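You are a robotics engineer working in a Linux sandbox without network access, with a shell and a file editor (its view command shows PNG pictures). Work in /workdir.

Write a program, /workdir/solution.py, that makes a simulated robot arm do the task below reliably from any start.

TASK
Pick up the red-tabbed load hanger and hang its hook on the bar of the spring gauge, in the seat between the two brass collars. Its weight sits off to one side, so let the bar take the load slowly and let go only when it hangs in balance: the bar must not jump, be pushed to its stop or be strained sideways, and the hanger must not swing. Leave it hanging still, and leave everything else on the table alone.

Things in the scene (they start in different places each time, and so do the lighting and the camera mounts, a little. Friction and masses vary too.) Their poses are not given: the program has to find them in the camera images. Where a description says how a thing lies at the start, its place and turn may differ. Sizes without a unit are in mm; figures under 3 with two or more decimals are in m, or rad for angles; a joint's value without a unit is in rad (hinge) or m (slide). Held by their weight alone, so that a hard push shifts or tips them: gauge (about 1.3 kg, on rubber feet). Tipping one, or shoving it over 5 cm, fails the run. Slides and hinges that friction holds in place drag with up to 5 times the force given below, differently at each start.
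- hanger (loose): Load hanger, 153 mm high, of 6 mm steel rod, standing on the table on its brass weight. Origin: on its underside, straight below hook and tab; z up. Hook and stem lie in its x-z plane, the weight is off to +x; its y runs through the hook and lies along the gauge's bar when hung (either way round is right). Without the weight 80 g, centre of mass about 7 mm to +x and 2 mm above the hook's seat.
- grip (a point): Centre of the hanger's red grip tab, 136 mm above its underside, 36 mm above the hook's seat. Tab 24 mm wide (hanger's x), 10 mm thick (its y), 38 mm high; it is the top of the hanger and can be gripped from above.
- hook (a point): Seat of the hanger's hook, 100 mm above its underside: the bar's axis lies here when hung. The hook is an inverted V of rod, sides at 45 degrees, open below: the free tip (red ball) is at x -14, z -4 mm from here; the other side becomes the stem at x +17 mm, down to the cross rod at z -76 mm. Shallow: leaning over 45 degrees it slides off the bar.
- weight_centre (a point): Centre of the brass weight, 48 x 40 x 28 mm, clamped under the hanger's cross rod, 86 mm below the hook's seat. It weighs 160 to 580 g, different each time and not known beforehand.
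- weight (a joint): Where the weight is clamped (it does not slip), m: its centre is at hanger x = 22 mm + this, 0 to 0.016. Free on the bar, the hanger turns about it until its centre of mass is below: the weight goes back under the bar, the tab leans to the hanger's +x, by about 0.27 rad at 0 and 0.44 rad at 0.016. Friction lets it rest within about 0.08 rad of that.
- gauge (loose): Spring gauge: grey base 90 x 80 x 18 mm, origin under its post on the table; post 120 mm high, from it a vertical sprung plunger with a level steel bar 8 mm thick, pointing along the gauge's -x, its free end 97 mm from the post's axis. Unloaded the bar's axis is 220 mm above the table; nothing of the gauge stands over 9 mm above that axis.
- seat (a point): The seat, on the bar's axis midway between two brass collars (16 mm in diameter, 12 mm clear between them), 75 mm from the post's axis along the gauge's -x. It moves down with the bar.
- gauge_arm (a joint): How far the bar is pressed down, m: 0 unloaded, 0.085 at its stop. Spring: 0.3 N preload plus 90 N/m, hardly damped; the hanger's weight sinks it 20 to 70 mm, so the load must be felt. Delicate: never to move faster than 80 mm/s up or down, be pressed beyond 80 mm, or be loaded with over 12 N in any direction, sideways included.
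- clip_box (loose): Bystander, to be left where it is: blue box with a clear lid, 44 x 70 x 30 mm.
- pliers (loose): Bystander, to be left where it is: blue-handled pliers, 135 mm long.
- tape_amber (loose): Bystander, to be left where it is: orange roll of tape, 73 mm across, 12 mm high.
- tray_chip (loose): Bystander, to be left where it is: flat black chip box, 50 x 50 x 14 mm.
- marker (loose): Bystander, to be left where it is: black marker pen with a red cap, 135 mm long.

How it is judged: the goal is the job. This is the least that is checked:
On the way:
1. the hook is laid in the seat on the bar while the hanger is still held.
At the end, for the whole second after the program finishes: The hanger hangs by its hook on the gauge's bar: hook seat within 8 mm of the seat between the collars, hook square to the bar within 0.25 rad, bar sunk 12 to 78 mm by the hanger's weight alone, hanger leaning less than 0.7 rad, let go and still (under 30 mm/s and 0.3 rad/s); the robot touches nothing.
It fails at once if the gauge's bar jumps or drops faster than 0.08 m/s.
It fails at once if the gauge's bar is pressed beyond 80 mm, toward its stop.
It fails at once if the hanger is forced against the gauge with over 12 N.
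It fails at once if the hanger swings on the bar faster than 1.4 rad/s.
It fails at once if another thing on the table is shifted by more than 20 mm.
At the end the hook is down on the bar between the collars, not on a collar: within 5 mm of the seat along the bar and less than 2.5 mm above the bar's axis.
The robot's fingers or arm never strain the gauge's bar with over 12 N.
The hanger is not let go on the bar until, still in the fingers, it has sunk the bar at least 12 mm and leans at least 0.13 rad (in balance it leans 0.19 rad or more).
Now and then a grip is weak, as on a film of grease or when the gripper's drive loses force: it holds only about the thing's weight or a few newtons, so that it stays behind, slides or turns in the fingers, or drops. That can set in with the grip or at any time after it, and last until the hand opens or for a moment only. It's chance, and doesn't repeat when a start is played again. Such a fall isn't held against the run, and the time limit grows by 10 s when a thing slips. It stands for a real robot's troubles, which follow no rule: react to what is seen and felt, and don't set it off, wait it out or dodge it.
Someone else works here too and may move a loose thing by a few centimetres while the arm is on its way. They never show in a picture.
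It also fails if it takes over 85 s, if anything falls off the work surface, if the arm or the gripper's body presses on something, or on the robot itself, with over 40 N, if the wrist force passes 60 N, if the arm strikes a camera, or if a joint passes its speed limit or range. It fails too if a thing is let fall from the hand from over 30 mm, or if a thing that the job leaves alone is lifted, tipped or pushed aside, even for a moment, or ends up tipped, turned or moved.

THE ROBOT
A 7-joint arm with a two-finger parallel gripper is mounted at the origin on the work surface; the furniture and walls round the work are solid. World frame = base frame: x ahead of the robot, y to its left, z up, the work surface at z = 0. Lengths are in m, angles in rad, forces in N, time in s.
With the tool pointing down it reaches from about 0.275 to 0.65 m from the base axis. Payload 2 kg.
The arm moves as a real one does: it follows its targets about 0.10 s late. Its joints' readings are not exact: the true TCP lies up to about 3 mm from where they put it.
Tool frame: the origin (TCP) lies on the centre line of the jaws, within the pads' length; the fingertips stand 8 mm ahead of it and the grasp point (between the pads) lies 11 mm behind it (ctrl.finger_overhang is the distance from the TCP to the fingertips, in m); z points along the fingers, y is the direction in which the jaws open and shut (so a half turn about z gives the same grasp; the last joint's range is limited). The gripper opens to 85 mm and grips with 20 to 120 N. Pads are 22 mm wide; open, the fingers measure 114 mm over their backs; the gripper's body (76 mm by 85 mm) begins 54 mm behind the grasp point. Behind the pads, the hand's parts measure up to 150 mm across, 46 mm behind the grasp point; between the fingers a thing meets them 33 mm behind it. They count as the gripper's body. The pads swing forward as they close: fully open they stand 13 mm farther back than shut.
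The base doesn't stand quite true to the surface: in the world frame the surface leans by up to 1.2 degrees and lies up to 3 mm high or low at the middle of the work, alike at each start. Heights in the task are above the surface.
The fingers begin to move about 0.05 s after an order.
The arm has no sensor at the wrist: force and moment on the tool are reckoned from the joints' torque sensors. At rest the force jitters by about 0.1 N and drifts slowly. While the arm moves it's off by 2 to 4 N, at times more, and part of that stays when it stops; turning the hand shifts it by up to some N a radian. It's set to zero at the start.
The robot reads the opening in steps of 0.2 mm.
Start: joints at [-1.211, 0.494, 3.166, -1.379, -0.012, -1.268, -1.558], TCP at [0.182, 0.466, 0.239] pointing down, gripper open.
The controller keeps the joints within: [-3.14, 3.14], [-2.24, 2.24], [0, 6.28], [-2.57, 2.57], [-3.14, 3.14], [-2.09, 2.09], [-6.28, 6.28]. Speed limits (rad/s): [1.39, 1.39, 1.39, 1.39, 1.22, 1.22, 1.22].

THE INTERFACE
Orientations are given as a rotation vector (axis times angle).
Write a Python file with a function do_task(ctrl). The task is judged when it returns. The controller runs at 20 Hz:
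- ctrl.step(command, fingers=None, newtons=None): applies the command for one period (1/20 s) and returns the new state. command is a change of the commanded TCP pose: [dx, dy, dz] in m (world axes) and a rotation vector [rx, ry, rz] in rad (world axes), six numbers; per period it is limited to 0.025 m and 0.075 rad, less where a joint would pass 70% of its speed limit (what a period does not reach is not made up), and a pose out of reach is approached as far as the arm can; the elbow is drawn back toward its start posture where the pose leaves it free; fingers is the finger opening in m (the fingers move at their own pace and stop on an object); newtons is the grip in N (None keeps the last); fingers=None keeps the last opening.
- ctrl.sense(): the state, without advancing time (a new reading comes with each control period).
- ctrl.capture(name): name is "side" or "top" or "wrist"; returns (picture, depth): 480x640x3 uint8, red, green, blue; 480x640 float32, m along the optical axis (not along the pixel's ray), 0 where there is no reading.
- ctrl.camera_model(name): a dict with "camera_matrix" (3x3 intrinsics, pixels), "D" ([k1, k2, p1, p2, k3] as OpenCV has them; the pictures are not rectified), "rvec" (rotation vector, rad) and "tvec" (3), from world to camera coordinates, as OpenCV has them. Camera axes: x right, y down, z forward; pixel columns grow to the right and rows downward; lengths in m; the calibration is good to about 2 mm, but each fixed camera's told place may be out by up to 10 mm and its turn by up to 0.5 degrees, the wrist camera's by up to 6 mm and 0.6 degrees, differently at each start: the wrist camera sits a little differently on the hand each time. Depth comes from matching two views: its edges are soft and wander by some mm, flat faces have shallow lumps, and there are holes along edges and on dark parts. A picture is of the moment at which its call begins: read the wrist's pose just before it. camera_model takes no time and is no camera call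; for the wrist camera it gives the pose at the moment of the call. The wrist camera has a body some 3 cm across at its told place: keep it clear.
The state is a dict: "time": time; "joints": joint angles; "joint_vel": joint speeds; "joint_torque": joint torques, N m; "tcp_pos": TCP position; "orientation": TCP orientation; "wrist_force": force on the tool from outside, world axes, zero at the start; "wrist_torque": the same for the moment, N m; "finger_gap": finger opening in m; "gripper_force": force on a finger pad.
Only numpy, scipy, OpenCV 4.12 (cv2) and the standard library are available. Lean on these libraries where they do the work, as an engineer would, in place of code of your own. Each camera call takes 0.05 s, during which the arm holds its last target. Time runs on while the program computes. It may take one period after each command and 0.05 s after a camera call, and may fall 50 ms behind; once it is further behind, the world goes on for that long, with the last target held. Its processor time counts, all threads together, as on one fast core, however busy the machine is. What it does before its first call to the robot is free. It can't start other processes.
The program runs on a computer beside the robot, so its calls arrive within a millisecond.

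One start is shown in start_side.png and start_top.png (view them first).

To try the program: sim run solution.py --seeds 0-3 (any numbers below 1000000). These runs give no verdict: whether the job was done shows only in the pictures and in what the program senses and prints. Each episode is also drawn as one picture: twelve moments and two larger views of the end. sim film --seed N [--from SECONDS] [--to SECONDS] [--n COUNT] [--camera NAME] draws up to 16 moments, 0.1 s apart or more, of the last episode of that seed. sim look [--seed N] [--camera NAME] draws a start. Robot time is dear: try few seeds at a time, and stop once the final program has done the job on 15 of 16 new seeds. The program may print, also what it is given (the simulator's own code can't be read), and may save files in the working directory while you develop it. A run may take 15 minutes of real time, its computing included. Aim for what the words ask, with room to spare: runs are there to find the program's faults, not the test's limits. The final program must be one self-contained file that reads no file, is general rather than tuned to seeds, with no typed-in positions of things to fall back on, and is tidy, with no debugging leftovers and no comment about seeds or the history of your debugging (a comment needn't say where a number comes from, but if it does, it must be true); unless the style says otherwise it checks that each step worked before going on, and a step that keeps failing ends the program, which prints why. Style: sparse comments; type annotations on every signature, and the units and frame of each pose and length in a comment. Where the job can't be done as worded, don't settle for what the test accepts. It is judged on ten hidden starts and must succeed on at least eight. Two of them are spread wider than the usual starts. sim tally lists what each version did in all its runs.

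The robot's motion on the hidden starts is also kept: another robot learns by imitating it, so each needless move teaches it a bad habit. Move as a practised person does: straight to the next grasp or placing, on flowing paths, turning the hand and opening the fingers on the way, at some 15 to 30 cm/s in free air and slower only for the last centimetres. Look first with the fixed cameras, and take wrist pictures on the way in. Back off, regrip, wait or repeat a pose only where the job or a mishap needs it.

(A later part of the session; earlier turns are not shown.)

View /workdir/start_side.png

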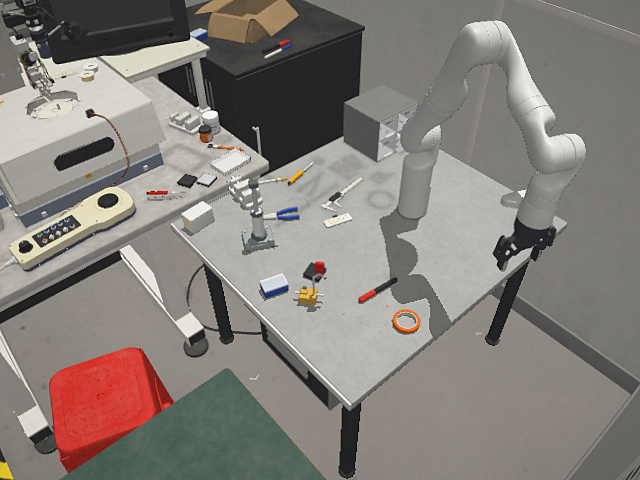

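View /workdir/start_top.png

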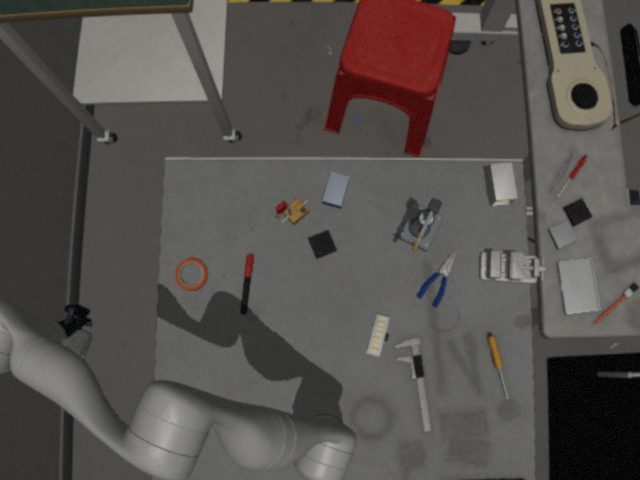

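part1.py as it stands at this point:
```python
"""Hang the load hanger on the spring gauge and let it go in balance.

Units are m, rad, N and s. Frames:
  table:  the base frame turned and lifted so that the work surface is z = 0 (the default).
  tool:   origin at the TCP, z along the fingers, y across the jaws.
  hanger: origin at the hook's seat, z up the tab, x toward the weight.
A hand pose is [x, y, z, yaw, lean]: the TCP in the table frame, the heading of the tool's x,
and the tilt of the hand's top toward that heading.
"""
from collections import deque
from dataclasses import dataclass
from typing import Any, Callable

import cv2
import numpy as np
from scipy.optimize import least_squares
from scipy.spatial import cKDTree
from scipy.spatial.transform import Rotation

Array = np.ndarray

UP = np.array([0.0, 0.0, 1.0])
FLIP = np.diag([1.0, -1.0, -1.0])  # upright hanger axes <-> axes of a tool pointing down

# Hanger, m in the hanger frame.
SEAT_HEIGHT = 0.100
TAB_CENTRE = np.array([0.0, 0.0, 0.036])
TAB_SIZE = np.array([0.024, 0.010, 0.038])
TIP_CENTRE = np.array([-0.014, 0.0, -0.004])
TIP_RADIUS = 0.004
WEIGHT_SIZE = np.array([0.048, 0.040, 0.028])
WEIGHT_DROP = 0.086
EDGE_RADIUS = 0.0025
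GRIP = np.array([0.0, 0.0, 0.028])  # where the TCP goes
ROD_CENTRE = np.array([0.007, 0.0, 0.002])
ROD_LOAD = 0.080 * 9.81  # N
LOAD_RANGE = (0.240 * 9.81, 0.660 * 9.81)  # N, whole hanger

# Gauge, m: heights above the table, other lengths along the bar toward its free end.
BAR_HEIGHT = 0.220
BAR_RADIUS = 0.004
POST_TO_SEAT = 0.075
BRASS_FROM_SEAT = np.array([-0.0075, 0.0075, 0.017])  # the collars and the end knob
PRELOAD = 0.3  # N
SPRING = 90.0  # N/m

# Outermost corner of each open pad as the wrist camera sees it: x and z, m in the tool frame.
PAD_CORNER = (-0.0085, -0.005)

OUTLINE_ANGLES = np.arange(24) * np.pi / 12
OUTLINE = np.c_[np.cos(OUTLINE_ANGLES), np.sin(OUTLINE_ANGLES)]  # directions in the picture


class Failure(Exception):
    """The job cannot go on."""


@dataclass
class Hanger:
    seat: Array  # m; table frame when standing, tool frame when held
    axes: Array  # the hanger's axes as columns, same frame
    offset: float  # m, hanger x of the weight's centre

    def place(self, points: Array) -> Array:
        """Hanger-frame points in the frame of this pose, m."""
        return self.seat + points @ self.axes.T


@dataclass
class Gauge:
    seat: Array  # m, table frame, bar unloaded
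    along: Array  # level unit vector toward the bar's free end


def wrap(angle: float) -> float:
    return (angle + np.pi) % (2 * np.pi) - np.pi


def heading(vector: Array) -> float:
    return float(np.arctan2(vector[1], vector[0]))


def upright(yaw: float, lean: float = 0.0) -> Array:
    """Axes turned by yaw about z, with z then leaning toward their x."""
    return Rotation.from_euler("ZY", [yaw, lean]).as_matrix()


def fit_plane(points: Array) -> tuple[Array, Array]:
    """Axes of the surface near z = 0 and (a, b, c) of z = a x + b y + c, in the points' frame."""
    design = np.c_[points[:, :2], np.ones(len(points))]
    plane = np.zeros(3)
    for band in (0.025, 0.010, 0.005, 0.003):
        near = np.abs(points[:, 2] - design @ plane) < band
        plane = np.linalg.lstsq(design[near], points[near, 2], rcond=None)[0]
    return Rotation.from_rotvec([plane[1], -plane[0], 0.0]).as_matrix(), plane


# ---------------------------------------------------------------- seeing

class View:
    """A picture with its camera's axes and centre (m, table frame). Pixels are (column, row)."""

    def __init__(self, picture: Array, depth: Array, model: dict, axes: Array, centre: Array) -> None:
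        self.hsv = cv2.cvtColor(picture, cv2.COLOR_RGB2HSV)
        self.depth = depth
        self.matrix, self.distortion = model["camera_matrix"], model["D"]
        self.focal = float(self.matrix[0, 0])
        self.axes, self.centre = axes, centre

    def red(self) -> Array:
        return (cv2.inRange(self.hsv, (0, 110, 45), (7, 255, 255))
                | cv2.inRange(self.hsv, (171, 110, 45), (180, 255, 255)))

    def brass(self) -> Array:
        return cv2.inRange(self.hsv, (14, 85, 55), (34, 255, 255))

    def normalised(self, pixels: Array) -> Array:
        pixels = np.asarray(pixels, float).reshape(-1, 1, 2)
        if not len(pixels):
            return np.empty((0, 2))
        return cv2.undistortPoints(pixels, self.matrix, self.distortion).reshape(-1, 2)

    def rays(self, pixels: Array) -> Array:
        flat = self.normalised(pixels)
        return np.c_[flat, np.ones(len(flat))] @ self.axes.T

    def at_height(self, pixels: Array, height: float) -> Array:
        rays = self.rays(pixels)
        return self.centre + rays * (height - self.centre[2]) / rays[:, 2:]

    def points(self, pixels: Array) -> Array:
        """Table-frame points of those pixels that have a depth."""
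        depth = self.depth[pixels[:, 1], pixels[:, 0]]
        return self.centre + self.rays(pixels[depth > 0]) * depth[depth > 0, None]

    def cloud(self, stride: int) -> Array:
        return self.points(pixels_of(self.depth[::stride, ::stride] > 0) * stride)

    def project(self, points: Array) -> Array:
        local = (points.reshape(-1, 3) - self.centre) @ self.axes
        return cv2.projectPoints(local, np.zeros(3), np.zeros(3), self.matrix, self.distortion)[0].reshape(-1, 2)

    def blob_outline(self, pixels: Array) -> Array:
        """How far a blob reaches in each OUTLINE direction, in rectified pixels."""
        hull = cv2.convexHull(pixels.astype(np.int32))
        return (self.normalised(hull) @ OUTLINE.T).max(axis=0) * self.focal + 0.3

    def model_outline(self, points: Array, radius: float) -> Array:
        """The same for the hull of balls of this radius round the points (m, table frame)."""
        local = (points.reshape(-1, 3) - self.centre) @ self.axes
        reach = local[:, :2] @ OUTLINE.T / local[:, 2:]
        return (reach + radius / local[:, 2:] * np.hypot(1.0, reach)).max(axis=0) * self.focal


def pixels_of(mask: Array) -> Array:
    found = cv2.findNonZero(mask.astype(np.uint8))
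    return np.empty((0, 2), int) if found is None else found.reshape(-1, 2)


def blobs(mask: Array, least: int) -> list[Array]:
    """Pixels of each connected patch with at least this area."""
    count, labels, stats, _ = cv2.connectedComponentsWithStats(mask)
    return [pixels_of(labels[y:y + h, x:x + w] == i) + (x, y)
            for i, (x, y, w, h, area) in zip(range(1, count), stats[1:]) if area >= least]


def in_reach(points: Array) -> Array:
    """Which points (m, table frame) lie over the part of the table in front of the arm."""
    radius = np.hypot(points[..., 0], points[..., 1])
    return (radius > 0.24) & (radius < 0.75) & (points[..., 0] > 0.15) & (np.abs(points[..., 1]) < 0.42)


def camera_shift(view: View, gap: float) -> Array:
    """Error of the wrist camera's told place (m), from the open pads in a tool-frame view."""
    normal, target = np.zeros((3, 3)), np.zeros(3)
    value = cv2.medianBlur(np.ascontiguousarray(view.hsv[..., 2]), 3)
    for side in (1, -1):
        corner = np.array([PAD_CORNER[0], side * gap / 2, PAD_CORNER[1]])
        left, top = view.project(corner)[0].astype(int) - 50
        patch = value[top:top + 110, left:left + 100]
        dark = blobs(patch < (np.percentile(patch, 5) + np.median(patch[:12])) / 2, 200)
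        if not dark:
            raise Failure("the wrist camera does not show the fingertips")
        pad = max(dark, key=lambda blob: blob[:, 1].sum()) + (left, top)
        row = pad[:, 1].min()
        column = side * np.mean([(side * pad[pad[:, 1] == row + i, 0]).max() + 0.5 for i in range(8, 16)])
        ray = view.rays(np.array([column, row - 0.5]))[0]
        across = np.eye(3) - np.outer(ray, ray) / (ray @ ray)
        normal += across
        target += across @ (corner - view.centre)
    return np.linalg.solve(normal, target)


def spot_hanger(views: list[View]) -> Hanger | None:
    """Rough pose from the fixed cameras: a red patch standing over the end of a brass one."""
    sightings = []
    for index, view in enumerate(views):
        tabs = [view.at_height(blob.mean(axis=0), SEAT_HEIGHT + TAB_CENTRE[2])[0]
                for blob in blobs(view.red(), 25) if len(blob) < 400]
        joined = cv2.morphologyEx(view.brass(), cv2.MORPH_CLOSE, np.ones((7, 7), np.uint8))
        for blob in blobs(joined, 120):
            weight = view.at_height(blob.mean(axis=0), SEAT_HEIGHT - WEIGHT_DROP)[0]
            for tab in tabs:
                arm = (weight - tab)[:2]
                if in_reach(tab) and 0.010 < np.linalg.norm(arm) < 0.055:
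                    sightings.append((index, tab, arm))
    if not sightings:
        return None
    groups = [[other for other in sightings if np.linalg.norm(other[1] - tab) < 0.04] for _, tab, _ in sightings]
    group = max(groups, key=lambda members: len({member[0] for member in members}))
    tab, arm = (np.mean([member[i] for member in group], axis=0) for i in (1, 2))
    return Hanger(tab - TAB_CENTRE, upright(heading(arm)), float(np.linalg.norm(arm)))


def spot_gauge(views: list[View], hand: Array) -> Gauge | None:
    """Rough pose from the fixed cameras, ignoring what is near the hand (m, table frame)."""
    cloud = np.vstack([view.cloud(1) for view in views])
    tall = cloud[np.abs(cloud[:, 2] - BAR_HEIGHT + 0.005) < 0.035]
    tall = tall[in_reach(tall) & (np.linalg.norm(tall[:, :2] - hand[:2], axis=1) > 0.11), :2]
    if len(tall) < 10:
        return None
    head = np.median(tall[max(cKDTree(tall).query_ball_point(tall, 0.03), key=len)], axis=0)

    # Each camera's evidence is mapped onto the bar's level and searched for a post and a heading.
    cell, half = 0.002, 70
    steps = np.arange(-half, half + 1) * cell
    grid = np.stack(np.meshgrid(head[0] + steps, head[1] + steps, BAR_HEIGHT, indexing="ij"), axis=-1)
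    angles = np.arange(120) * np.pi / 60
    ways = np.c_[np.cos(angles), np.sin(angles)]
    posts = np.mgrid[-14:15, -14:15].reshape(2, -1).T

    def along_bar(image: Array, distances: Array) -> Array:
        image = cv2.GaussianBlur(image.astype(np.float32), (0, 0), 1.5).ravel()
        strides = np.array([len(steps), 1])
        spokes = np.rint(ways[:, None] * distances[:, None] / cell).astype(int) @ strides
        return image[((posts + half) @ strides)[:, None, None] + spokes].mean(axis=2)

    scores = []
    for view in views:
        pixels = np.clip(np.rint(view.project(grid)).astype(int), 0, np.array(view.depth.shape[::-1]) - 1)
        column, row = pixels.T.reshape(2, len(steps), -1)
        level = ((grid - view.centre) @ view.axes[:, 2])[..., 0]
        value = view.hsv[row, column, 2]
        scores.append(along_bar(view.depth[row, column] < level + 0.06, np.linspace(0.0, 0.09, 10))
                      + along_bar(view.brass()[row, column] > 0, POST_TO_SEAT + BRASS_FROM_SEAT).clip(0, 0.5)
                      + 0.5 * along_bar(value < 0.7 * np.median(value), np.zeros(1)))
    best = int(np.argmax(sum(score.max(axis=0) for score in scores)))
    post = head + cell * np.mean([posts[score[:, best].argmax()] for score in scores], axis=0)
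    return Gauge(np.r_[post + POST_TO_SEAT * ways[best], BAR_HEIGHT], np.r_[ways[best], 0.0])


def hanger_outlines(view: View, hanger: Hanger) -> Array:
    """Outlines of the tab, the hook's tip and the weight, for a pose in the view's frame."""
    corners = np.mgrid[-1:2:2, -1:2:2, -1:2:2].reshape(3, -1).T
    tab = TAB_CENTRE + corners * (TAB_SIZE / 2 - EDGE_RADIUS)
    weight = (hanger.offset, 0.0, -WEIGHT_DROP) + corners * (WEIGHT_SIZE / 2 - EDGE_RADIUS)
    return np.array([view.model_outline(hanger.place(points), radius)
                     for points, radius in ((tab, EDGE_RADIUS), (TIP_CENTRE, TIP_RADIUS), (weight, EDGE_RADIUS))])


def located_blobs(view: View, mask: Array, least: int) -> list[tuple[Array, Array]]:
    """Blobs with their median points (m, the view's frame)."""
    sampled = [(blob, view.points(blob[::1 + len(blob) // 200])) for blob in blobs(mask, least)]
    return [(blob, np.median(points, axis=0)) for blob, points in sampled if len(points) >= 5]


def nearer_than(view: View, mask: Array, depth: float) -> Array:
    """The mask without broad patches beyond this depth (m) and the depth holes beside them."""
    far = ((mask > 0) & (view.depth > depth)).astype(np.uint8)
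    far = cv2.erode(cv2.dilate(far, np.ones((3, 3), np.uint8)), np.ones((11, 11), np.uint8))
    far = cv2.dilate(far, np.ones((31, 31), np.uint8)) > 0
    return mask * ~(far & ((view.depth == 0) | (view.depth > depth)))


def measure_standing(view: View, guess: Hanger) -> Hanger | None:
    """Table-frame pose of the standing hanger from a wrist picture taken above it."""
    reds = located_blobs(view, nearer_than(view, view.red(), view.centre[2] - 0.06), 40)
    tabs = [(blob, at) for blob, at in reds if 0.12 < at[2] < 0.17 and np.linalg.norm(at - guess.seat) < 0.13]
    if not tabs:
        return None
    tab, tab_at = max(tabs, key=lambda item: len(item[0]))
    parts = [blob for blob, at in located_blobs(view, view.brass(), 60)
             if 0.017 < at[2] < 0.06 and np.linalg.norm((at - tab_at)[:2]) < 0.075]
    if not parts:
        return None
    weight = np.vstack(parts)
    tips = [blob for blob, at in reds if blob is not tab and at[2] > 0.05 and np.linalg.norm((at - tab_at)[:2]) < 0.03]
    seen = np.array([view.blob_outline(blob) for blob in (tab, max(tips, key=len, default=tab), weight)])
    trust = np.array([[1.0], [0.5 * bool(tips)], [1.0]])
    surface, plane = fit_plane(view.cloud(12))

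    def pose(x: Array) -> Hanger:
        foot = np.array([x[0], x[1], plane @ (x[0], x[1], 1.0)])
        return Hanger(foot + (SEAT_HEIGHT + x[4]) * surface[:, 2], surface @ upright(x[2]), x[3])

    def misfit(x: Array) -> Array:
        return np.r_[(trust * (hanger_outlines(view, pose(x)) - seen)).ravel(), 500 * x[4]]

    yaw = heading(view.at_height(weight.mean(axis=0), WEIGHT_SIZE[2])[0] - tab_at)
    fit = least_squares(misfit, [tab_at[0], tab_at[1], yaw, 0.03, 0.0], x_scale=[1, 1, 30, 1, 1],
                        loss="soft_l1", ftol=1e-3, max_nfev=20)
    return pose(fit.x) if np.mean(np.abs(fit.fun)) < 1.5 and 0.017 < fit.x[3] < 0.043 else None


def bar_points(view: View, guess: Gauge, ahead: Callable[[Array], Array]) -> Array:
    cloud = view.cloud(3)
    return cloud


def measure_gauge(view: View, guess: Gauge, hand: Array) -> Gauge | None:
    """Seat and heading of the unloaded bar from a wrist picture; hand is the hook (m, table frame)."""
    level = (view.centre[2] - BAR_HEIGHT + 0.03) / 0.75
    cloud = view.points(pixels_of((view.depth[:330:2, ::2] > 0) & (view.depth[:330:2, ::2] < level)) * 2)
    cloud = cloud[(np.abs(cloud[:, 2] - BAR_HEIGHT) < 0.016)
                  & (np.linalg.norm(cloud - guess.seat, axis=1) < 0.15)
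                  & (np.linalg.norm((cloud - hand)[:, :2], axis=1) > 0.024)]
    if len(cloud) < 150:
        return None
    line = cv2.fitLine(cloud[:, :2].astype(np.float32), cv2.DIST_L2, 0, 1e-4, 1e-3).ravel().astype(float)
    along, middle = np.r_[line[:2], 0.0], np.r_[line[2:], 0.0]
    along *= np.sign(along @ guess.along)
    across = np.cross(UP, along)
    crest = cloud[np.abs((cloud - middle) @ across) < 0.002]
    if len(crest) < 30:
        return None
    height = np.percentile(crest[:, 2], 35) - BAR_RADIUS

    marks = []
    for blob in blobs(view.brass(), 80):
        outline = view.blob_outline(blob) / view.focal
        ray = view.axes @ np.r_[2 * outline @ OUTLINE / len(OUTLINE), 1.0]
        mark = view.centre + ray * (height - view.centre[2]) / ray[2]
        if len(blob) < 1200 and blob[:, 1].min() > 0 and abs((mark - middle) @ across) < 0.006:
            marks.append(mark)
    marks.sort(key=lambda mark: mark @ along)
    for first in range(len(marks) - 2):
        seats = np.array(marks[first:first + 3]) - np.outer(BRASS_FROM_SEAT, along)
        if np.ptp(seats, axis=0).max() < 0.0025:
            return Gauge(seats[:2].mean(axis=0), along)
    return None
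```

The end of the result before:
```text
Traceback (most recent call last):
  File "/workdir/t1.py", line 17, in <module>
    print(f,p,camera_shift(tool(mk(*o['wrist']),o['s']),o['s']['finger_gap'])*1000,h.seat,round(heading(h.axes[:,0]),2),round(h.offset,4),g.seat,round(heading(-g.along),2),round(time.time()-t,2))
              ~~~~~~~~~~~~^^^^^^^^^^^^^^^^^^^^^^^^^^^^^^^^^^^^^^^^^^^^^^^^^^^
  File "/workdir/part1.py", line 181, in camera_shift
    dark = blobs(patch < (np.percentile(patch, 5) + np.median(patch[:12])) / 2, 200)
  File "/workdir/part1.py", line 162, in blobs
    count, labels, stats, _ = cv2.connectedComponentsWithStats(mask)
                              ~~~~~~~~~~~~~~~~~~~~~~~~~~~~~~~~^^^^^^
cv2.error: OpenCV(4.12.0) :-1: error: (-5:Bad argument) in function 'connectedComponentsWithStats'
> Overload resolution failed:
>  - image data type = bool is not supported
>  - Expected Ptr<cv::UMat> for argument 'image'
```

```bash
cd /workdir; sed -i 's/connectedComponentsWithStats(mask)/connectedComponentsWithStats(mask.astype(np.uint8))/; /^def bar_points/,+4d' part1.py; python3 t1.py
```

```text
d/p_378336.pkl [-0.0083 -0.0145  0.0005] [-2.3926  2.7622  1.6257] [0.5427 0.275  0.1   ] 0.39 0.0365 [ 0.48   -0.0928  0.22  ] -0.47 0.17
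d/p_280441.pkl [-0.01   -0.0243  0.0064] [1.1147 1.073  2.562 ] [ 0.5993 -0.2777  0.1   ] 2.65 0.0232 [0.3831 0.2173 0.22  ] 0.1 0.14
d/p_405573.pkl [-0.0067 -0.0124 -0.0015] [-3.4971  1.9266 -1.0493] [0.5165 0.2986 0.1   ] 0.07 0.0324 [ 0.3817 -0.2387  0.22  ] -0.42 0.12
d/p_334902.pkl [-0.0092 -0.0144  0.0036] [-1.6433 -3.0278  0.7302] [ 0.5225 -0.2007  0.1   ] -0.94 0.0224 [0.4469 0.0526 0.22  ] 0.42 0.12
d/p_318420.pkl [-0.0112 -0.0138 -0.0001] [9.9603 3.5062 5.5272] [0.6014 0.1775 0.1   ] 2.39 0.0309 [ 0.4808 -0.1513  0.22  ] -0.42 0.13
d/p_313365.pkl [-0.0088 -0.0144 -0.0013] [10.409   3.8263  2.4594] [ 0.5455 -0.0838  0.1   ] 3.06 0.0389 [0.4714 0.2676 0.22  ] -0.31 0.12
d/p_49190.pkl [-0.0058 -0.0185  0.0035] [0.5573 2.7741 4.4306] [0.4722 0.1191 0.1   ] -0.42 0.0242 [ 0.4805 -0.2208  0.22  ] -0.0 0.13
d/p_52590.pkl [-0.0048 -0.016   0.0038] [ 0.8521 -0.7442  1.808 ] [ 0.6009 -0.021   0.1   ] 2.51 0.0293 [0.3638 0.255  0.22  ] -0.31 0.13
d/q_334902.pkl
     [ 0.5326 -0.2065 -0.8819  0.023  -0.0045] 10 0.37 [array([ 0.6,  0.8, -0.1,  0.5,  0.1,  1.1,  0.2,  1.2]), array([-0.1,  0.1,  1.4,  0. ,  0.3,  0. , -0.1,  0.1]), array([-0. , -0.2, -0.3, -0. , -0.2,  0.2, -0.2,  0. ])]
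(array([ 0.5316, -0.2057,  0.097 ]), -0.8818983024230203, np.float64(0.022982470051874777)) 0.016 [-0.0019 -0.0222 -0.0007] 0.0029268943156762514
     [ 0.5326 -0.2061 -0.8863  0.0229 -0.0042] 9 0.38 [array([ 1. ,  0.6, -0.3,  0.4,  0.6,  0.8,  0.4,  0.7]), array([-0.3,  0. ,  1.9,  0.1,  0.3, -0.1, -0.3, -0.1]), array([-0.1,  0.2, -0.5, -0.1, -0.3,  0.3, -0.1, -0.2])]
(array([ 0.5317, -0.2054,  0.0976]), -0.8863057721652583, np.float64(0.022858976878326567)) 0.014 [-0.0025 -0.0215  0.    ] 0.0032122201404942916
     [ 0.5327 -0.2061 -0.8953  0.0225 -0.0049] 11 1.23 [array([ 0.7, -0.2, -0.7,  0.4,  0.9,  0.4,  0.1,  0.6]), array([ 0. ,  0.1,  2.2,  0.1, -0. , -0.5, -0.1, -0.4]), array([-0.6, 19.8, -0.6, -0.5,  0.3,  0.6,  0.3, -0.3])]
(array([ 0.5319, -0.2054,  0.0971]), -0.8952917114294059, np.float64(0.02245982818258651)) 0.016 [-0.0027 -0.0212  0.0004] 0.003430636529194325
     [ 0.5327 -0.2058 -0.893   0.0223 -0.0038] 11 1.39 [array([ 0.3, -0.1, -0.6,  0.5,  1. ,  0.7, -0.6,  0.8]), array([-0.3,  0.1,  2.1, -0.3, -0.3, -0.5, -0.7, -0.5]), array([-0.2, 21.9, -1.4, -0.2,  0.3,  0.1,  0.9, -0.5])]
(array([ 0.5318, -0.2051,  0.0985]), -0.8930340343070631, np.float64(0.022297815277634837)) 0.014 [-0.0021 -0.0212  0.0004] 0.0037495612473062946
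None 0.002 [ 0.0003 -0.0115 -0.0011] -0.0002384018135760937
(array([0.4537, 0.0494, 0.2222]), 0.4057928600376887) 0.002 [ 0.0007 -0.0115 -0.0011] -5.1667952940307425e-05
(array([0.4536, 0.0495, 0.2227]), 0.39965043961631463) 0.003 [ 0.0009 -0.0122 -0.0009] 0.0001120780421426
d/q_378336.pkl
     [ 0.5446  0.2732  0.4043  0.0378 -0.0093] 12 0.37 [array([ 0.4,  0.5, -0.2,  0.6,  0.8,  0.4,  0.4,  0.8]), array([ 0.2,  0. ,  1.5,  0.1, -0.1, -0. ,  0.2,  0.2]), array([-0.3, -0.2,  0.2,  0.2, -0.3, -0.2,  0. ,  0.5])]
(array([0.5437, 0.2738, 0.0976]), 0.4043410105166776, np.float64(0.037813289059485236)) 0.015 [ 0.0016 -0.0209  0.0037] -0.0013266536086444349
     [ 0.5442  0.2736  0.4038  0.0377 -0.0072] 11 0.37 [array([ 0.4,  0.6, -0.5,  0.9,  0.2,  0.6,  0.1,  1.3]), array([ 0.2,  0. ,  1.8, -0. ,  0.2, -0.2,  0.1, -0.1]), array([-0.6,  0.1, -0.6,  0.2,  0. , -0.4,  0.2, -0. ])]
(array([0.5431, 0.2741, 0.0996]), 0.4038667797301195, np.float64(0.037652748068028166)) 0.014 [ 0.003  -0.0199  0.0025] -0.0015155736514187467
     [ 0.544   0.2741  0.4051  0.0379 -0.0077] 11 0.42 [array([ 0.3,  0.1, -0.2,  0.8, -0. ,  0.7,  0.7,  0.6]), array([-0.2,  0.1,  1.7, -0.2, -0. , -0.2, -0.4,  0. ]), array([-0.4,  0. , -1.3,  0.1, -0.6, -0.2, -0. ,  0.1])]
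(array([0.543 , 0.2747, 0.0988]), 0.4051303944999045, np.float64(0.03794253916964893)) 0.013 [ 0.0019 -0.0205  0.003 ] -0.001786957529733844
     [ 0.5437  0.2744  0.4053  0.0375 -0.0059] 11 0.47 [array([-0.1,  0.4,  0.1,  0.5,  0.2,  0.8,  0.1,  0.9]), array([-0.3, -0.1,  1.8, -0.3, -0.1, -0.3, -0.2, -0.4]), array([-0.7, -0.1, -0.2, -0.1, -0.9, -0.3, -0.5,  0.1])]
(array([0.5426, 0.275 , 0.1005]), 0.40529328605921633, np.float64(0.037541979209867155)) 0.014 [ 0.0025 -0.0205  0.0026] -0.0019029461642983128
(array([ 0.4786, -0.0928,  0.227 ]), -0.43470836743731245) 0.002 [ 0.0072 -0.0146  0.    ] 0.007101082213022073
(array([ 0.4784, -0.093 ,  0.227 ]), -0.45589713745611854) 0.002 [ 0.0068 -0.0146  0.0002] 0.007064934334034914
None 0.002 [ 0.0065 -0.0153  0.0003] 0.007138105350433818
d/q_405573.pkl
     [ 0.5044  0.2929  0.143   0.0333 -0.0061] 9 0.45 [array([ 0.6,  0.6, -0.1,  0.5,  0.6,  0.9,  0.8,  1.4]), array([ 0.3,  0.3,  1.8,  0.4,  0.4,  0. , -0.2, -0. ]), array([-0.3, -0.3, -0.1,  0. ,  0.1, -0.4, -0.3,  0.4])]
(array([0.5043, 0.2925, 0.0983]), 0.14300389107218753, np.float64(0.03329853791749659)) 0.015 [-0.0042 -0.0094  0.0004] -0.004695893213617498
     [ 0.5043  0.2925  0.1457  0.0333 -0.0054] 10 0.42 [array([0.4, 1. , 0.4, 0.1, 0.6, 1.4, 0.1, 1. ]), array([-0.1,  0.2,  1.8,  0.2, -0.1,  0. ,  0.1,  0. ]), array([ 0.2, -0.5, -0.3, -0.1,  0. , -0.2,  0.2, -0.3])]
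(array([0.5041, 0.2921, 0.0991]), 0.1457263137076257, np.float64(0.03325779626885983)) 0.013 [-0.0035 -0.0096  0.0003] -0.004520455368382618
     [ 0.522   0.2831  0.1619  0.0326 -0.0071] 9 1.19 [array([ 0.7, -0.1, -0.3,  0.2,  0.4,  0.9,  0.3,  0.7]), array([-0.1,  0.3,  1.9,  0.2,  0.3, -0.3, -0.3, -0.5]), array([ 1. , -0.5, -0.9, 13. , -0.3, -0.4,  0.4,  0.4])]
(array([0.5218, 0.2826, 0.0977]), 0.16186716049936803, np.float64(0.03258089816414733)) 0.015 [-0.0028 -0.0086 -0.0001] -0.00425611068557457
     [ 0.5214  0.2827  0.1574  0.0328 -0.0045] 12 1.34 [array([ 0.4,  0.5, -0.4, -0.3,  0.2,  1.1, -0.3,  0.1]), array([-0.1, -0.2,  2.4, -0.1,  0. , -0.3, -0.4, -0.4]), array([ 0.1, -0.6, -1.4, 15.5, -0.7, -0.7,  0.6,  0.8])]
(array([0.5213, 0.2823, 0.1004]), 0.15738628489736467, np.float64(0.03276612368912574)) 0.016 [-0.0034 -0.0092  0.0005] -0.0041090516371405025
(array([ 0.3682, -0.2409,  0.2272]), -0.37173738923802413) 0.002 [-0.0068 -0.0181  0.0029] 0.005514338487524338
(array([ 0.3683, -0.2406,  0.2271]), -0.3942477224645016) 0.002 [-0.0063 -0.0181  0.0029] 0.0056305029565483465
None 0.002 [-0.0071 -0.0196  0.0027] 0.00556560268470012
```

```bash
cd /workdir; python3 - <<'E'
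s=open('part1.py').read()
s=s.replace("PAD_CORNER = (-0.0085, -0.005)","PAD_CORNER = (-0.011, -0.007)").replace("self.focal + 0.3","self.focal + 0.5").replace("500 * x[4]","3000 * x[4]")
s=s.replace("""    return pose(fit.x) if np.mean(np.abs(fit.fun)) < 1.5 and""","""    return pose(fit.x) if np.percentile(np.abs(fit.fun), 80) < 2.0 and""")
s=s.replace('''def measure_gauge(''','''def measure_held(view: View, guess: Hanger, use_weight: bool = True) -> Hanger | None:
    """Tool-frame pose of the hanger between the pads, from a tool-frame wrist view."""
    mask = nearer_than(view, view.red(), 0.24)
    reds = [(blob, at) for blob, at in located_blobs(view, mask, 80) if abs(at[1]) < 0.012 and at[2] < 0.08]
    tabs = [blob for blob, at in reds if np.linalg.norm(at) < 0.045 and len(blob) > 900]
    if not tabs:
        return None
    tab = max(tabs, key=len)
    tips = [blob for blob, _ in reds if blob[:, 1].mean() < tab[:, 1].min()]
    parts = [blob for blob, at in located_blobs(view, view.brass(), 100)
             if use_weight and 0.075 < at[2] < 0.15 and abs(at[1]) < 0.025 and abs(at[0]) < 0.06]
    weight = np.vstack(parts) if parts else tab
    seen = np.array([view.blob_outline(blob) for blob in (tab, max(tips, key=len, default=tab), weight)])
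    face = view.points(weight[::5])
    trust = np.array([np.where(np.abs(OUTLINE[:, 1]) > 0.9, 1.0, 0.3),
                      bool(tips) * (OUTLINE[:, 1] < 0.6), bool(parts) * (OUTLINE[:, 1] < -0.1)])

    def pose(x: Array) -> Hanger:
        return Hanger(x[:3], FLIP @ Rotation.from_euler("XY", x[3:]).as_matrix(), guess.offset)

    start = np.r_[guess.seat, Rotation.from_matrix(FLIP @ guess.axes).as_euler("XYZ")[:2]]

    def misfit(x: Array) -> Array:
        hanger = pose(x)
        outlines = hanger_outlines(view, hanger)
        if not tips:
            outlines[0] = outlines[:2].max(axis=0)
        top = np.median((face - hanger.seat) @ hanger.axes[:, 2]) + WEIGHT_DROP - WEIGHT_SIZE[2] / 2
        return np.r_[(trust * (outlines - seen)).ravel(), 500 * top * bool(parts), (x - start) * (100, 100, 100, 20, 5)]

    fit = least_squares(misfit, start, x_scale=[1, 1, 1, 20, 20], loss="soft_l1", ftol=1e-3, max_nfev=20)
    return pose(fit.x) if np.percentile(np.abs(fit.fun), 80) < 3.0 else None


def measure_gauge(''')
open('part1.py','w').write(s)
E
cat > part2.py <<'E'


# ---------------------------------------------------------------- moving and feeling

PERIOD = 0.05  # s
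JOINT_PACE = 0.64 * np.array([1.39, 1.39, 1.39, 1.39, 1.22, 1.22, 1.22])  # rad/s
TURN_PACE = 0.70  # rad/s, last joint
LEAN_PACE = 0.35  # rad/s
# Kinova Gen3 chain: each joint's origin (m) and turn about x (rad) in its parent's frame.
LINKS = [((0, 0, 0.1564), np.pi), ((0, 0.0054, -0.1284), np.pi / 2), ((0, -0.2104, -0.0064), -np.pi / 2),
         ((0, 0.0064, -0.2104), np.pi / 2), ((0, -0.2084, -0.0064), -np.pi / 2), ((0, 0, -0.1059), np.pi / 2),
         ((0, -0.1059, 0), -np.pi / 2)]


def jacobian(joints: Array, tcp: Array) -> Array:
    """TCP twist per joint speed in the base frame; tcp in m, base frame."""
    origin, axes, origins, pivots = np.zeros(3), np.eye(3), [], []
    turns = Rotation.from_euler("XZ", np.c_[[twist for _, twist in LINKS], joints]).as_matrix()
    for (offset, _), turn in zip(LINKS, turns):
        origin, axes = origin + axes @ offset, axes @ turn
        origins.append(origin)
        pivots.append(axes[:, 2])
    return np.c_[np.cross(pivots, tcp - origins), pivots].T


def hand_axes(pose: Array) -> Array:
    return upright(pose[3], pose[4]) @ FLIP


class Robot:
    """The arm in the table frame. A lead pose runs straight at each goal; the hand follows its running mean."""

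    def __init__(self, ctrl: Any) -> None:
        self.ctrl = ctrl
        self.state = ctrl.sense()
        self.level, self.origin = np.eye(3), np.zeros(3)  # table frame in the base frame, m
        self.shift = np.zeros(3)  # m, tool frame
        self.shift = camera_shift(self.look_in_hand()[0], self.state["finger_gap"])
        self.overview = self.look_around()
        clouds = [view.cloud(4) for view in self.overview]
        plane = np.mean([fit_plane(cloud[in_reach(cloud)])[1] for cloud in clouds], axis=0)
        self.level, self.origin = Rotation.from_rotvec([plane[1], -plane[0], 0.0]).as_matrix(), plane[2] * UP
        self.overview = [view.within(self.level, self.origin) for view in self.overview]

        axes, tcp = self.hand()
        self.lead = np.r_[tcp, heading(axes[:, 0]), 0.0]
        self.trail = deque([self.lead] * 10, maxlen=10)
        self.sent_axes, self.sent_tcp = axes, tcp
        self.clock = ctrl.sense()["time"]
        self.felt: list[tuple[Array, Array, Array, Array]] = []  # axes, TCP, its last step (m), force (N)

    def hand(self) -> tuple[Array, Array]:
        """Measured tool axes and TCP (m), table frame."""
        axes = Rotation.from_rotvec(self.state["orientation"]).as_matrix()
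        return self.level.T @ axes, (self.state["tcp_pos"] - self.origin) @ self.level

    def look(self, name: str) -> View:
        self.state = self.ctrl.sense()
        model = self.ctrl.camera_model(name)
        axes = Rotation.from_rotvec(np.ravel(model["rvec"])).as_matrix().T
        centre = -axes @ np.ravel(model["tvec"])
        if name == "wrist":
            centre += Rotation.from_rotvec(self.state["orientation"]).apply(self.shift)
        return View(*self.ctrl.capture(name), model, axes, centre).within(self.level, self.origin)

    def look_around(self) -> list[View]:
        return [self.look("side"), self.look("top")]

    def look_in_hand(self) -> tuple[View, View]:
        """One wrist picture, in the tool frame and in the table frame."""
        view = self.look("wrist")
        return view.within(*self.hand()), view

    def step(self, goal: Array | None = None, speed: float = 0.1,
             fingers: float | None = None, newtons: float | None = None) -> bool:
        """One period toward a hand pose at this speed (m/s); True once the lead pose is there."""
        goal = self.lead if goal is None else goal
        before = self.ctrl.sense()
        for _ in range(2 if before["time"] - self.clock > PERIOD / 2 else 1):  # make up for a picture
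            way = goal - self.lead
            turn = way[3] - wrap(heading(goal) - heading(self.lead))
            needed = max(np.linalg.norm(way[:3]) / speed, abs(turn) / TURN_PACE, abs(way[4]) / LEAN_PACE, PERIOD)
            self.lead = self.lead + way * PERIOD / needed
            self.trail.append(self.lead)
        pose = np.average(self.trail, axis=0, weights=np.hanning(len(self.trail) + 4)[2:-2])
        shift = pose[:3] - self.sent_tcp
        spin = Rotation.from_matrix(hand_axes(pose) @ self.sent_axes.T).as_rotvec()
        command = np.r_[self.level @ shift, self.level @ spin]

        # The controller drops whatever passes its limits, so stay within them.
        joint_steps = np.linalg.lstsq(jacobian(before["joints"], before["tcp_pos"]), command, rcond=None)[0]
        share = 1 / max(1.0, np.max(np.abs(joint_steps) / (JOINT_PACE * PERIOD)),
                        np.linalg.norm(shift) / 0.024, np.linalg.norm(spin) / 0.072)
        self.state = self.ctrl.step(share * command, fingers=fingers, newtons=newtons)
        self.clock = self.state["time"]
        self.sent_tcp = self.sent_tcp + share * shift
        self.sent_axes = Rotation.from_rotvec(share * spin).as_matrix() @ self.sent_axes
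        self.felt.append((*self.hand(), (self.state["tcp_pos"] - before["tcp_pos"]) @ self.level,
                          self.state["wrist_force"] @ self.level))
        return needed <= PERIOD

    def settled(self, within: float = 0.0005) -> bool:
        """Whether the hand has caught up with the lead pose to this distance (m)."""
        axes, tcp = self.hand()
        return bool(np.linalg.norm(tcp - self.lead[:3]) < within
                    and np.abs(axes - hand_axes(self.lead)).max() < 15 * within)


def weigh(robot: Robot, empty: list[int], loaded: list[int], held: Hanger, gauge: Gauge) -> float:
    """The hanger's weight (N) from the periods felt with and without it."""
    axes, tcp, step, force = (np.array(column)[empty + loaded] for column in zip(*robot.felt))
    carrying = np.arange(len(tcp)) >= len(empty)
    sink = gauge.seat[2] - (tcp + axes @ held.seat)[:, 2]
    force = force - np.outer(carrying * (sink > 0) * (PRELOAD + SPRING * sink), UP)
    length = np.linalg.norm(step, axis=1, keepdims=True)
    force = force + step / (length + 1e-4)
    design = np.concatenate([np.outer(carrying, -UP)[..., None], np.broadcast_to(np.eye(3), axes.shape), axes], axis=2)
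    trust = np.sqrt(np.tanh(length / 0.003)) * np.where((carrying & (sink > -0.002))[:, None], UP, 1.0)
    rows = np.vstack([(design * trust[..., None]).reshape(-1, 7), np.eye(7)[4:] / 4])
    sol = np.linalg.lstsq(rows, np.r_[(force * trust).ravel(), np.zeros(3)], rcond=None)[0]
    return float(np.clip(sol[0], *LOAD_RANGE))


def balance_lean(offset: float, load: float) -> float:
    centre = ROD_LOAD * ROD_CENTRE + (load - ROD_LOAD) * np.array([offset, 0.0, -WEIGHT_DROP])
    return float(np.arctan2(centre[0], -centre[2]))


def holding(held: Hanger, seat: Array, yaw: float, lean: float) -> Array:
    up = FLIP @ held.axes[:, 2]
    pose = np.r_[seat, yaw, lean - np.arctan2(up[0], up[2])]
    pose[:3] -= hand_axes(pose) @ held.seat
    return pose


def do_task(ctrl: Any) -> None:
    r = Robot(ctrl)
    h = spot_hanger(r.overview); g = spot_gauge(r.overview, r.hand()[1])
    T = lambda: r.state['time']
    yaw = r.lead[3] + wrap(heading(h.seat) - heading(r.lead)); yaw += wrap(heading(h.axes[:, 0]) - yaw)
    via = r.lead + .3 * (np.r_[h.seat, yaw, 0] - r.lead); via[2] = .285
    while not r.step(via, .25, .06, 80): pass
    while not r.step(np.r_[h.seat[:2], .27, yaw, 0], .25): pass
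    k = 0; offs = []
    while True:
        k += 1
        if k % 5 == 0:
            m = measure_standing(r.look('wrist'), h); note('stand', m and (m.seat, heading(m.axes[:, 0]), m.offset))
            if m: h = m; offs.append(m.offset)
        yaw += wrap(heading(h.axes[:, 0]) - yaw)
        goal = np.r_[h.place(GRIP), yaw, 0]
        if r.lead[2] > goal[2] + .055: goal[2] += .05
        if r.step(goal, .1) and r.settled(.002): break
    empty = list(range(len(r.felt)))
    for k in range(40):
        r.step(fingers=0.)
        if r.state['gripper_force'] > 30: break
    n0 = len(r.felt) + 6
    held = Hanger(FLIP @ -GRIP, FLIP, float(np.median(offs)))
    side = np.sign(np.cross(UP, g.along) @ (h.seat - g.seat))
    def look(gauge=True, w=True):
        nonlocal held, g
        a, b = r.look_in_hand(); m = measure_held(a, held, w)
        note('held', m and (m.seat, Rotation.from_matrix(FLIP @ m.axes).as_euler("XYZ")))
        if m and w: held = m
        if gauge:
            ax, tcp = r.hand(); m = measure_gauge(b, g, tcp + ax @ held.seat); note('gauge', m and (m.seat, heading(-m.along)))
            g = m or g
    goal = r.lead + [0, 0, .06, 0, 0]
    while not r.step(goal, .12): pass
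    look(False)
    load = 4.4
    def at(out, up):
        o = side * np.cross(UP, g.along); y = r.lead[3] + wrap(heading(o) - r.lead[3])
        return holding(held, g.seat + out * o + up * UP, y, balance_lean(held.offset, load))
    k = 0
    while not r.step(at(.09, .025), .22):
        k += 1
        if k % 10 == 0: look(False)
    while not r.step(at(.03, .025), .08):
        k += 1
        if k % 4 == 0: look()
    while not r.step(at(.007, .022), .05):
        k += 1
        if k % 4 == 0: look()
    while not r.step(at(.0005, .001), .03):
        k += 1
        if k % 4 == 0: look(False, False)
    while not r.step(at(.0005, -.004), .015): pass
    while True:
        k += 1
        if k % 4 == 0 and not r.settled(.003): load = weigh(r, empty, list(range(n0, len(r.felt))), held, g); note('load', load)
        if r.step(at(.0005, -(load - PRELOAD) / SPRING), .03) and r.settled(): break
    look(False, False)
    for k in range(20): r.step(newtons=20)
    gap = r.state['finger_gap']; note('ease', gap)
    for k in range(100):
        r.step(fingers=gap - .003 + k * .00005)
        if k > 40: r.look('wrist')
    for k in range(10): r.step(fingers=.03)
    for k in range(40): r.look('wrist')
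    goal = r.lead.copy(); goal[:3] -= .07 * hand_axes(goal)[:, 2]
    while not (r.step(goal, .12) and r.settled(.002)): pass
E
python3 - <<'E'
s=open('/workdir/part1.py').read()
s=s.replace('''    def red(self)''','''    def within(self, axes: Array, origin: Array) -> "View":
        """The same view in another frame, given by its axes and origin (m) in the present one."""
        view = copy(self)
        view.axes, view.centre = axes.T @ self.axes, (self.centre - origin) @ axes
        return view

    def red(self)''').replace("from dataclasses","from copy import copy\nfrom dataclasses")
open('/workdir/part1.py','w').write(s)
E
cat > wrap.py <<'E'

import pickle
np.set_printoptions(precision=4,suppress=True,linewidth=170,legacy='1.25')
class Spy:
    def __init__(s,c): s.c=c; s.L=[]; s.I=[]; s.N=[]; s.finger_overhang=c.finger_overhang; s.f=.085
    def sense(s): return s.c.sense()
    def camera_model(s,n): return s.c.camera_model(n)
    def step(s,cmd,fingers=None,newtons=None):
        st=s.c.step(cmd,fingers=fingers,newtons=newtons); s.f=s.f if fingers is None else fingers; s.L.append(dict(st,cmd=cmd,f=s.f)); return st
    def capture(s,n):
        st=s.c.sense(); m=s.c.camera_model(n); im,d=s.c.capture(n); s.I.append((n,st,m,im,d)); return im,d
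def note(*a): SPY.N.append((round(SPY.sense()['time'],2),)+a)
_do=do_task
def do_task(ctrl):
    global SPY
    SPY=Spy(ctrl)
    try: _do(SPY)
    finally:
        k=int(abs(ctrl.camera_model('top')['tvec'][0])*1e7); print('KEY',k)
        pickle.dump((SPY.L,SPY.I,SPY.N),open('/workdir/d/r_%d.pkl'%k,'wb'))
E
cat > go.sh <<'E'
cat part1.py part2.py wrap.py > dev.py
sim run dev.py --seeds $1 > out.txt
python3 - <<'P'
import re,os
for l in open('/workdir/out.txt'):
    m=re.match(r'seed (\d+):',l)
    if m: s=m[1]
    m=re.search(r'KEY (\d+)',l)
    if m: os.rename('/workdir/d/r_%s.pkl'%m[1],'/workdir/d/s%s.pkl'%s)
    elif 'printed:' not in l and 'drawn' not in l: print(l.replace("(forces smoothed over 0.04 s; joint_speed as a share of its limit)",""),end='')
P
tail -2 out.txt | head -1
E
df -h . | tail -1; bash go.sh 0-1; cat > n.py <<'E'
import pickle,sys,numpy as np
np.set_printoptions(precision=4,suppress=True,linewidth=170,legacy='1.25')
for s in sys.argv[1:]:
    for n in pickle.load(open('d/s%s.pkl'%s,'rb'))[2]: print(*n)
E
python3 n.py 0 1
```

```text
/dev/vda        252G  1.9G   80G   3% /
seed 0: stopped at 95.01 s: out of time (95.01 s, 0.12 s of it while the program computed)
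  peaks : {'wrist_N': 7.01, 'joint_speed': 0.59}
seed 1: stopped at 24.82 s: the program stopped with an error, or used up its computing time (24.82 s, 0.12 s of it while the program computed)
  peaks : {'wrist_N': 6.76, 'joint_speed': 0.5}
    Traceback (most recent call last):
      File "/workdir/dev.py", line 599, in do_task
        pickle.dump((SPY.L,SPY.I,SPY.N),open('/workdir/d/r_%d.pkl'%k,'wb'))
        ~~~~~~~~~~~^^^^^^^^^^^^^^^^^^^^^^^^^^^^^^^^^^^^^^^^^^^^^^^^^^^^^^^^
    OSError: [Errno 27] File too large
2 run
seed 1 drawn, picture: /workdir/pics/film_13_1.png
Traceback (most recent call last):
  File "/workdir/n.py", line 4, in <module>
    for n in pickle.load(open('d/s%s.pkl'%s,'rb'))[2]: print(*n)
                         ~~~~^^^^^^^^^^^^^^^^^^^^
FileNotFoundError: [Errno 2] No such file or directory: 'd/s0.pkl'
```

View /workdir/pics/film_13_1.png

View /workdir/pics/film_13_0.png

```bash
cd /workdir; ls -la d
```

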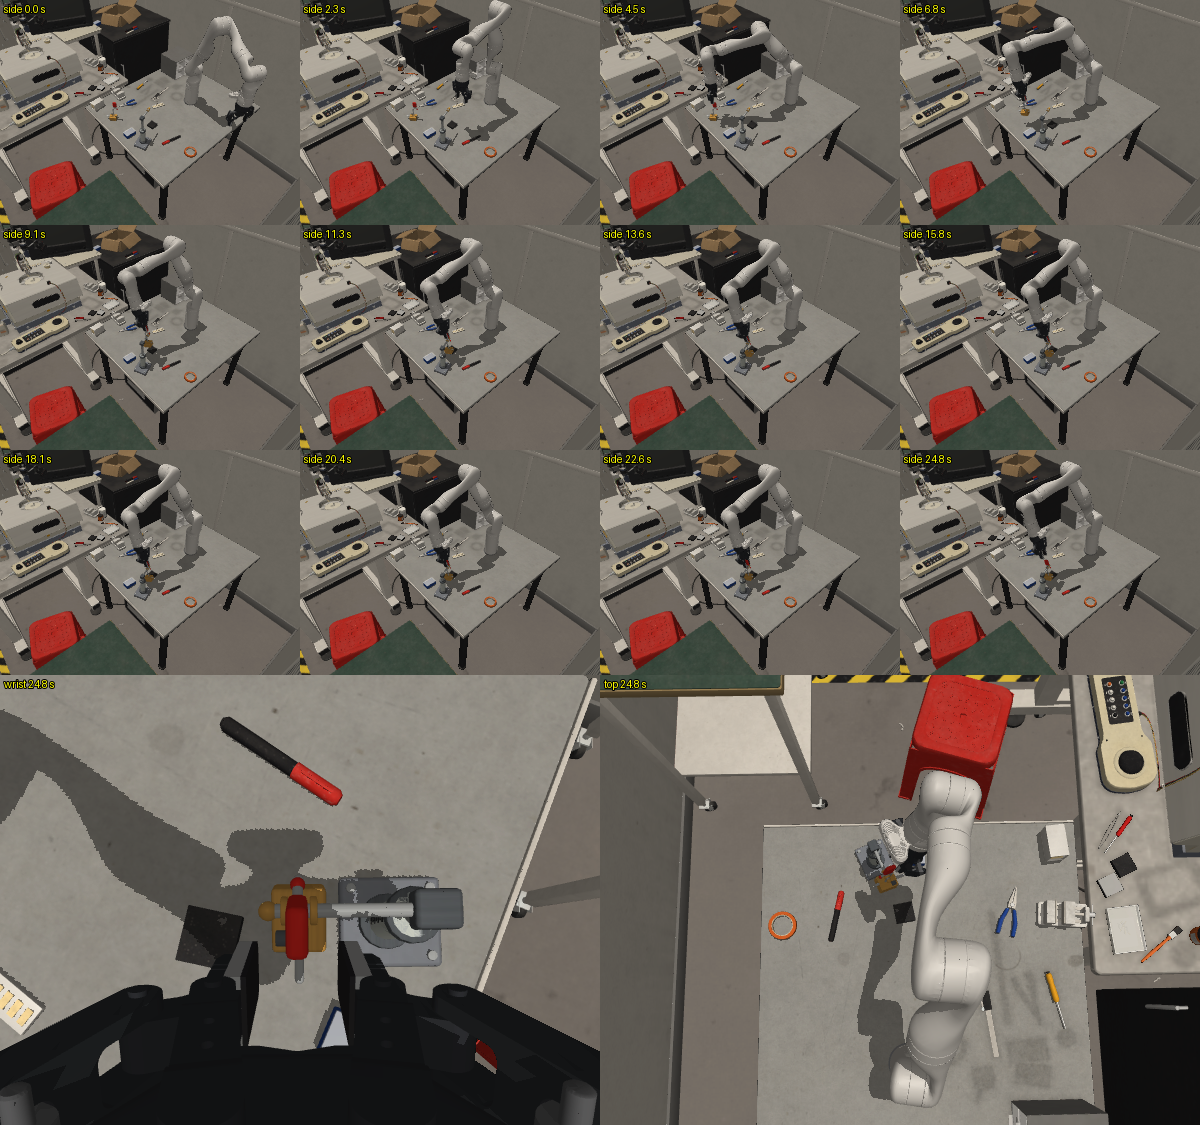

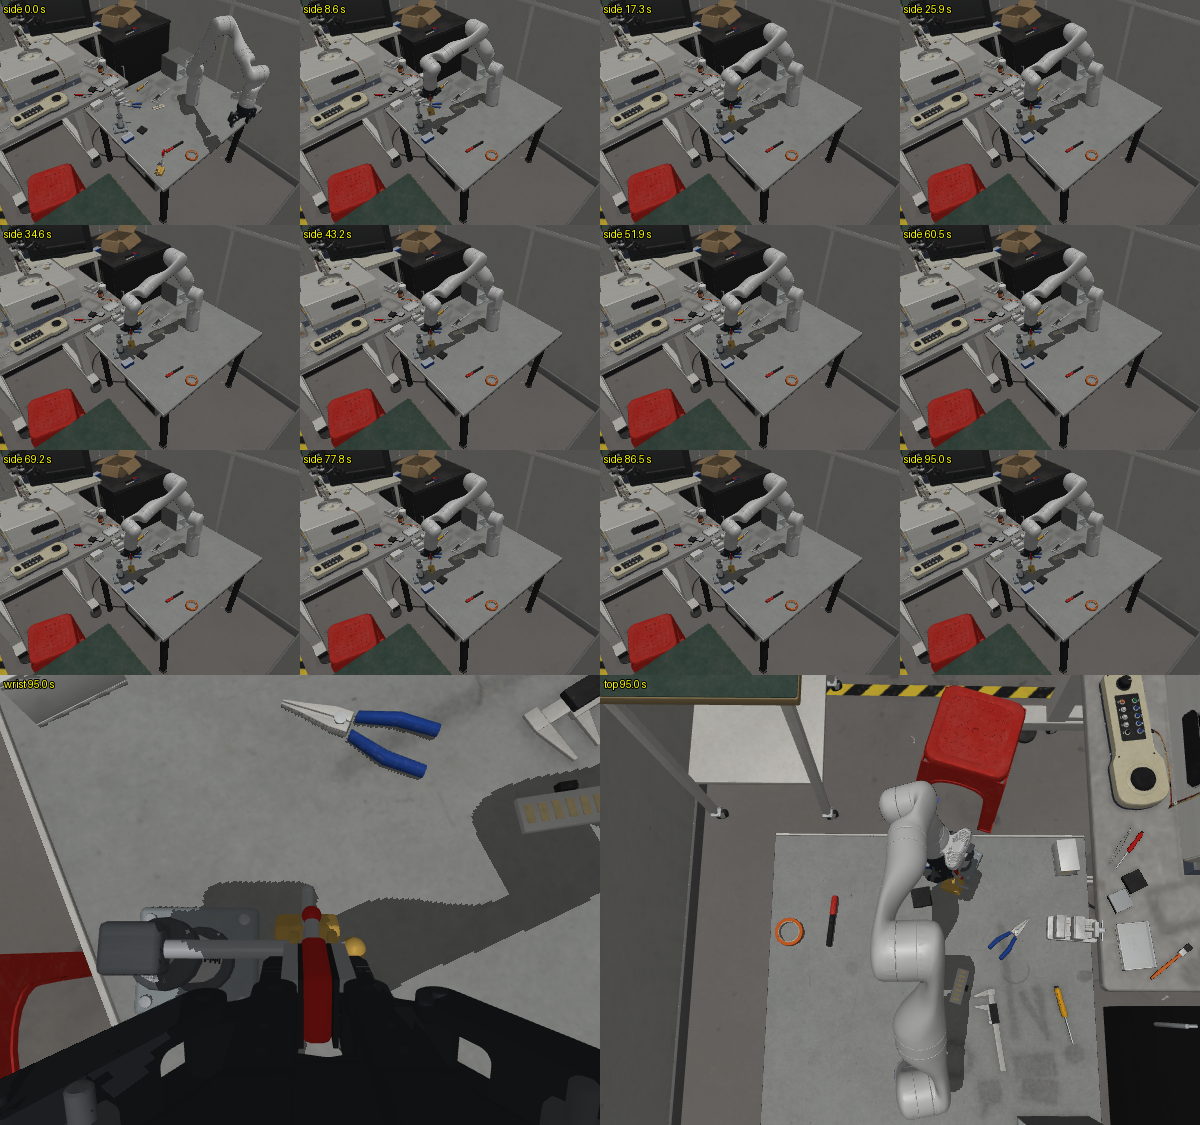

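```text
total 180572
drwxr-xr-x 2 agent agent     4096 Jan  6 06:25 .
drwxr-xr-x 4 agent agent     4096 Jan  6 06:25 ..
-rw-r--r-- 1 agent agent  6453243 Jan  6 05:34 p_280441.pkl
-rw-r--r-- 1 agent agent  6453243 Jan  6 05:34 p_313365.pkl
-rw-r--r-- 1 agent agent  6453243 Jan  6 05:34 p_318420.pkl
-rw-r--r-- 1 agent agent  6453243 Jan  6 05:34 p_334902.pkl
-rw-r--r-- 1 agent agent  6453243 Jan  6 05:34 p_378336.pkl
-rw-r--r-- 1 agent agent  6453243 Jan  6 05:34 p_405573.pkl
-rw-r--r-- 1 agent agent  6453243 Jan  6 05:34 p_49190.pkl
-rw-r--r-- 1 agent agent  6453243 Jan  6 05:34 p_52590.pkl
-rw-r--r-- 1 agent agent 22045275 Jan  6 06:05 q_334902.pkl
-rw-r--r-- 1 agent agent 22045275 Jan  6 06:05 q_378336.pkl
-rw-r--r-- 1 agent agent 22045275 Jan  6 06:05 q_405573.pkl
-rw-r--r-- 1 agent agent 67108864 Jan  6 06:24 s1.pkl
```

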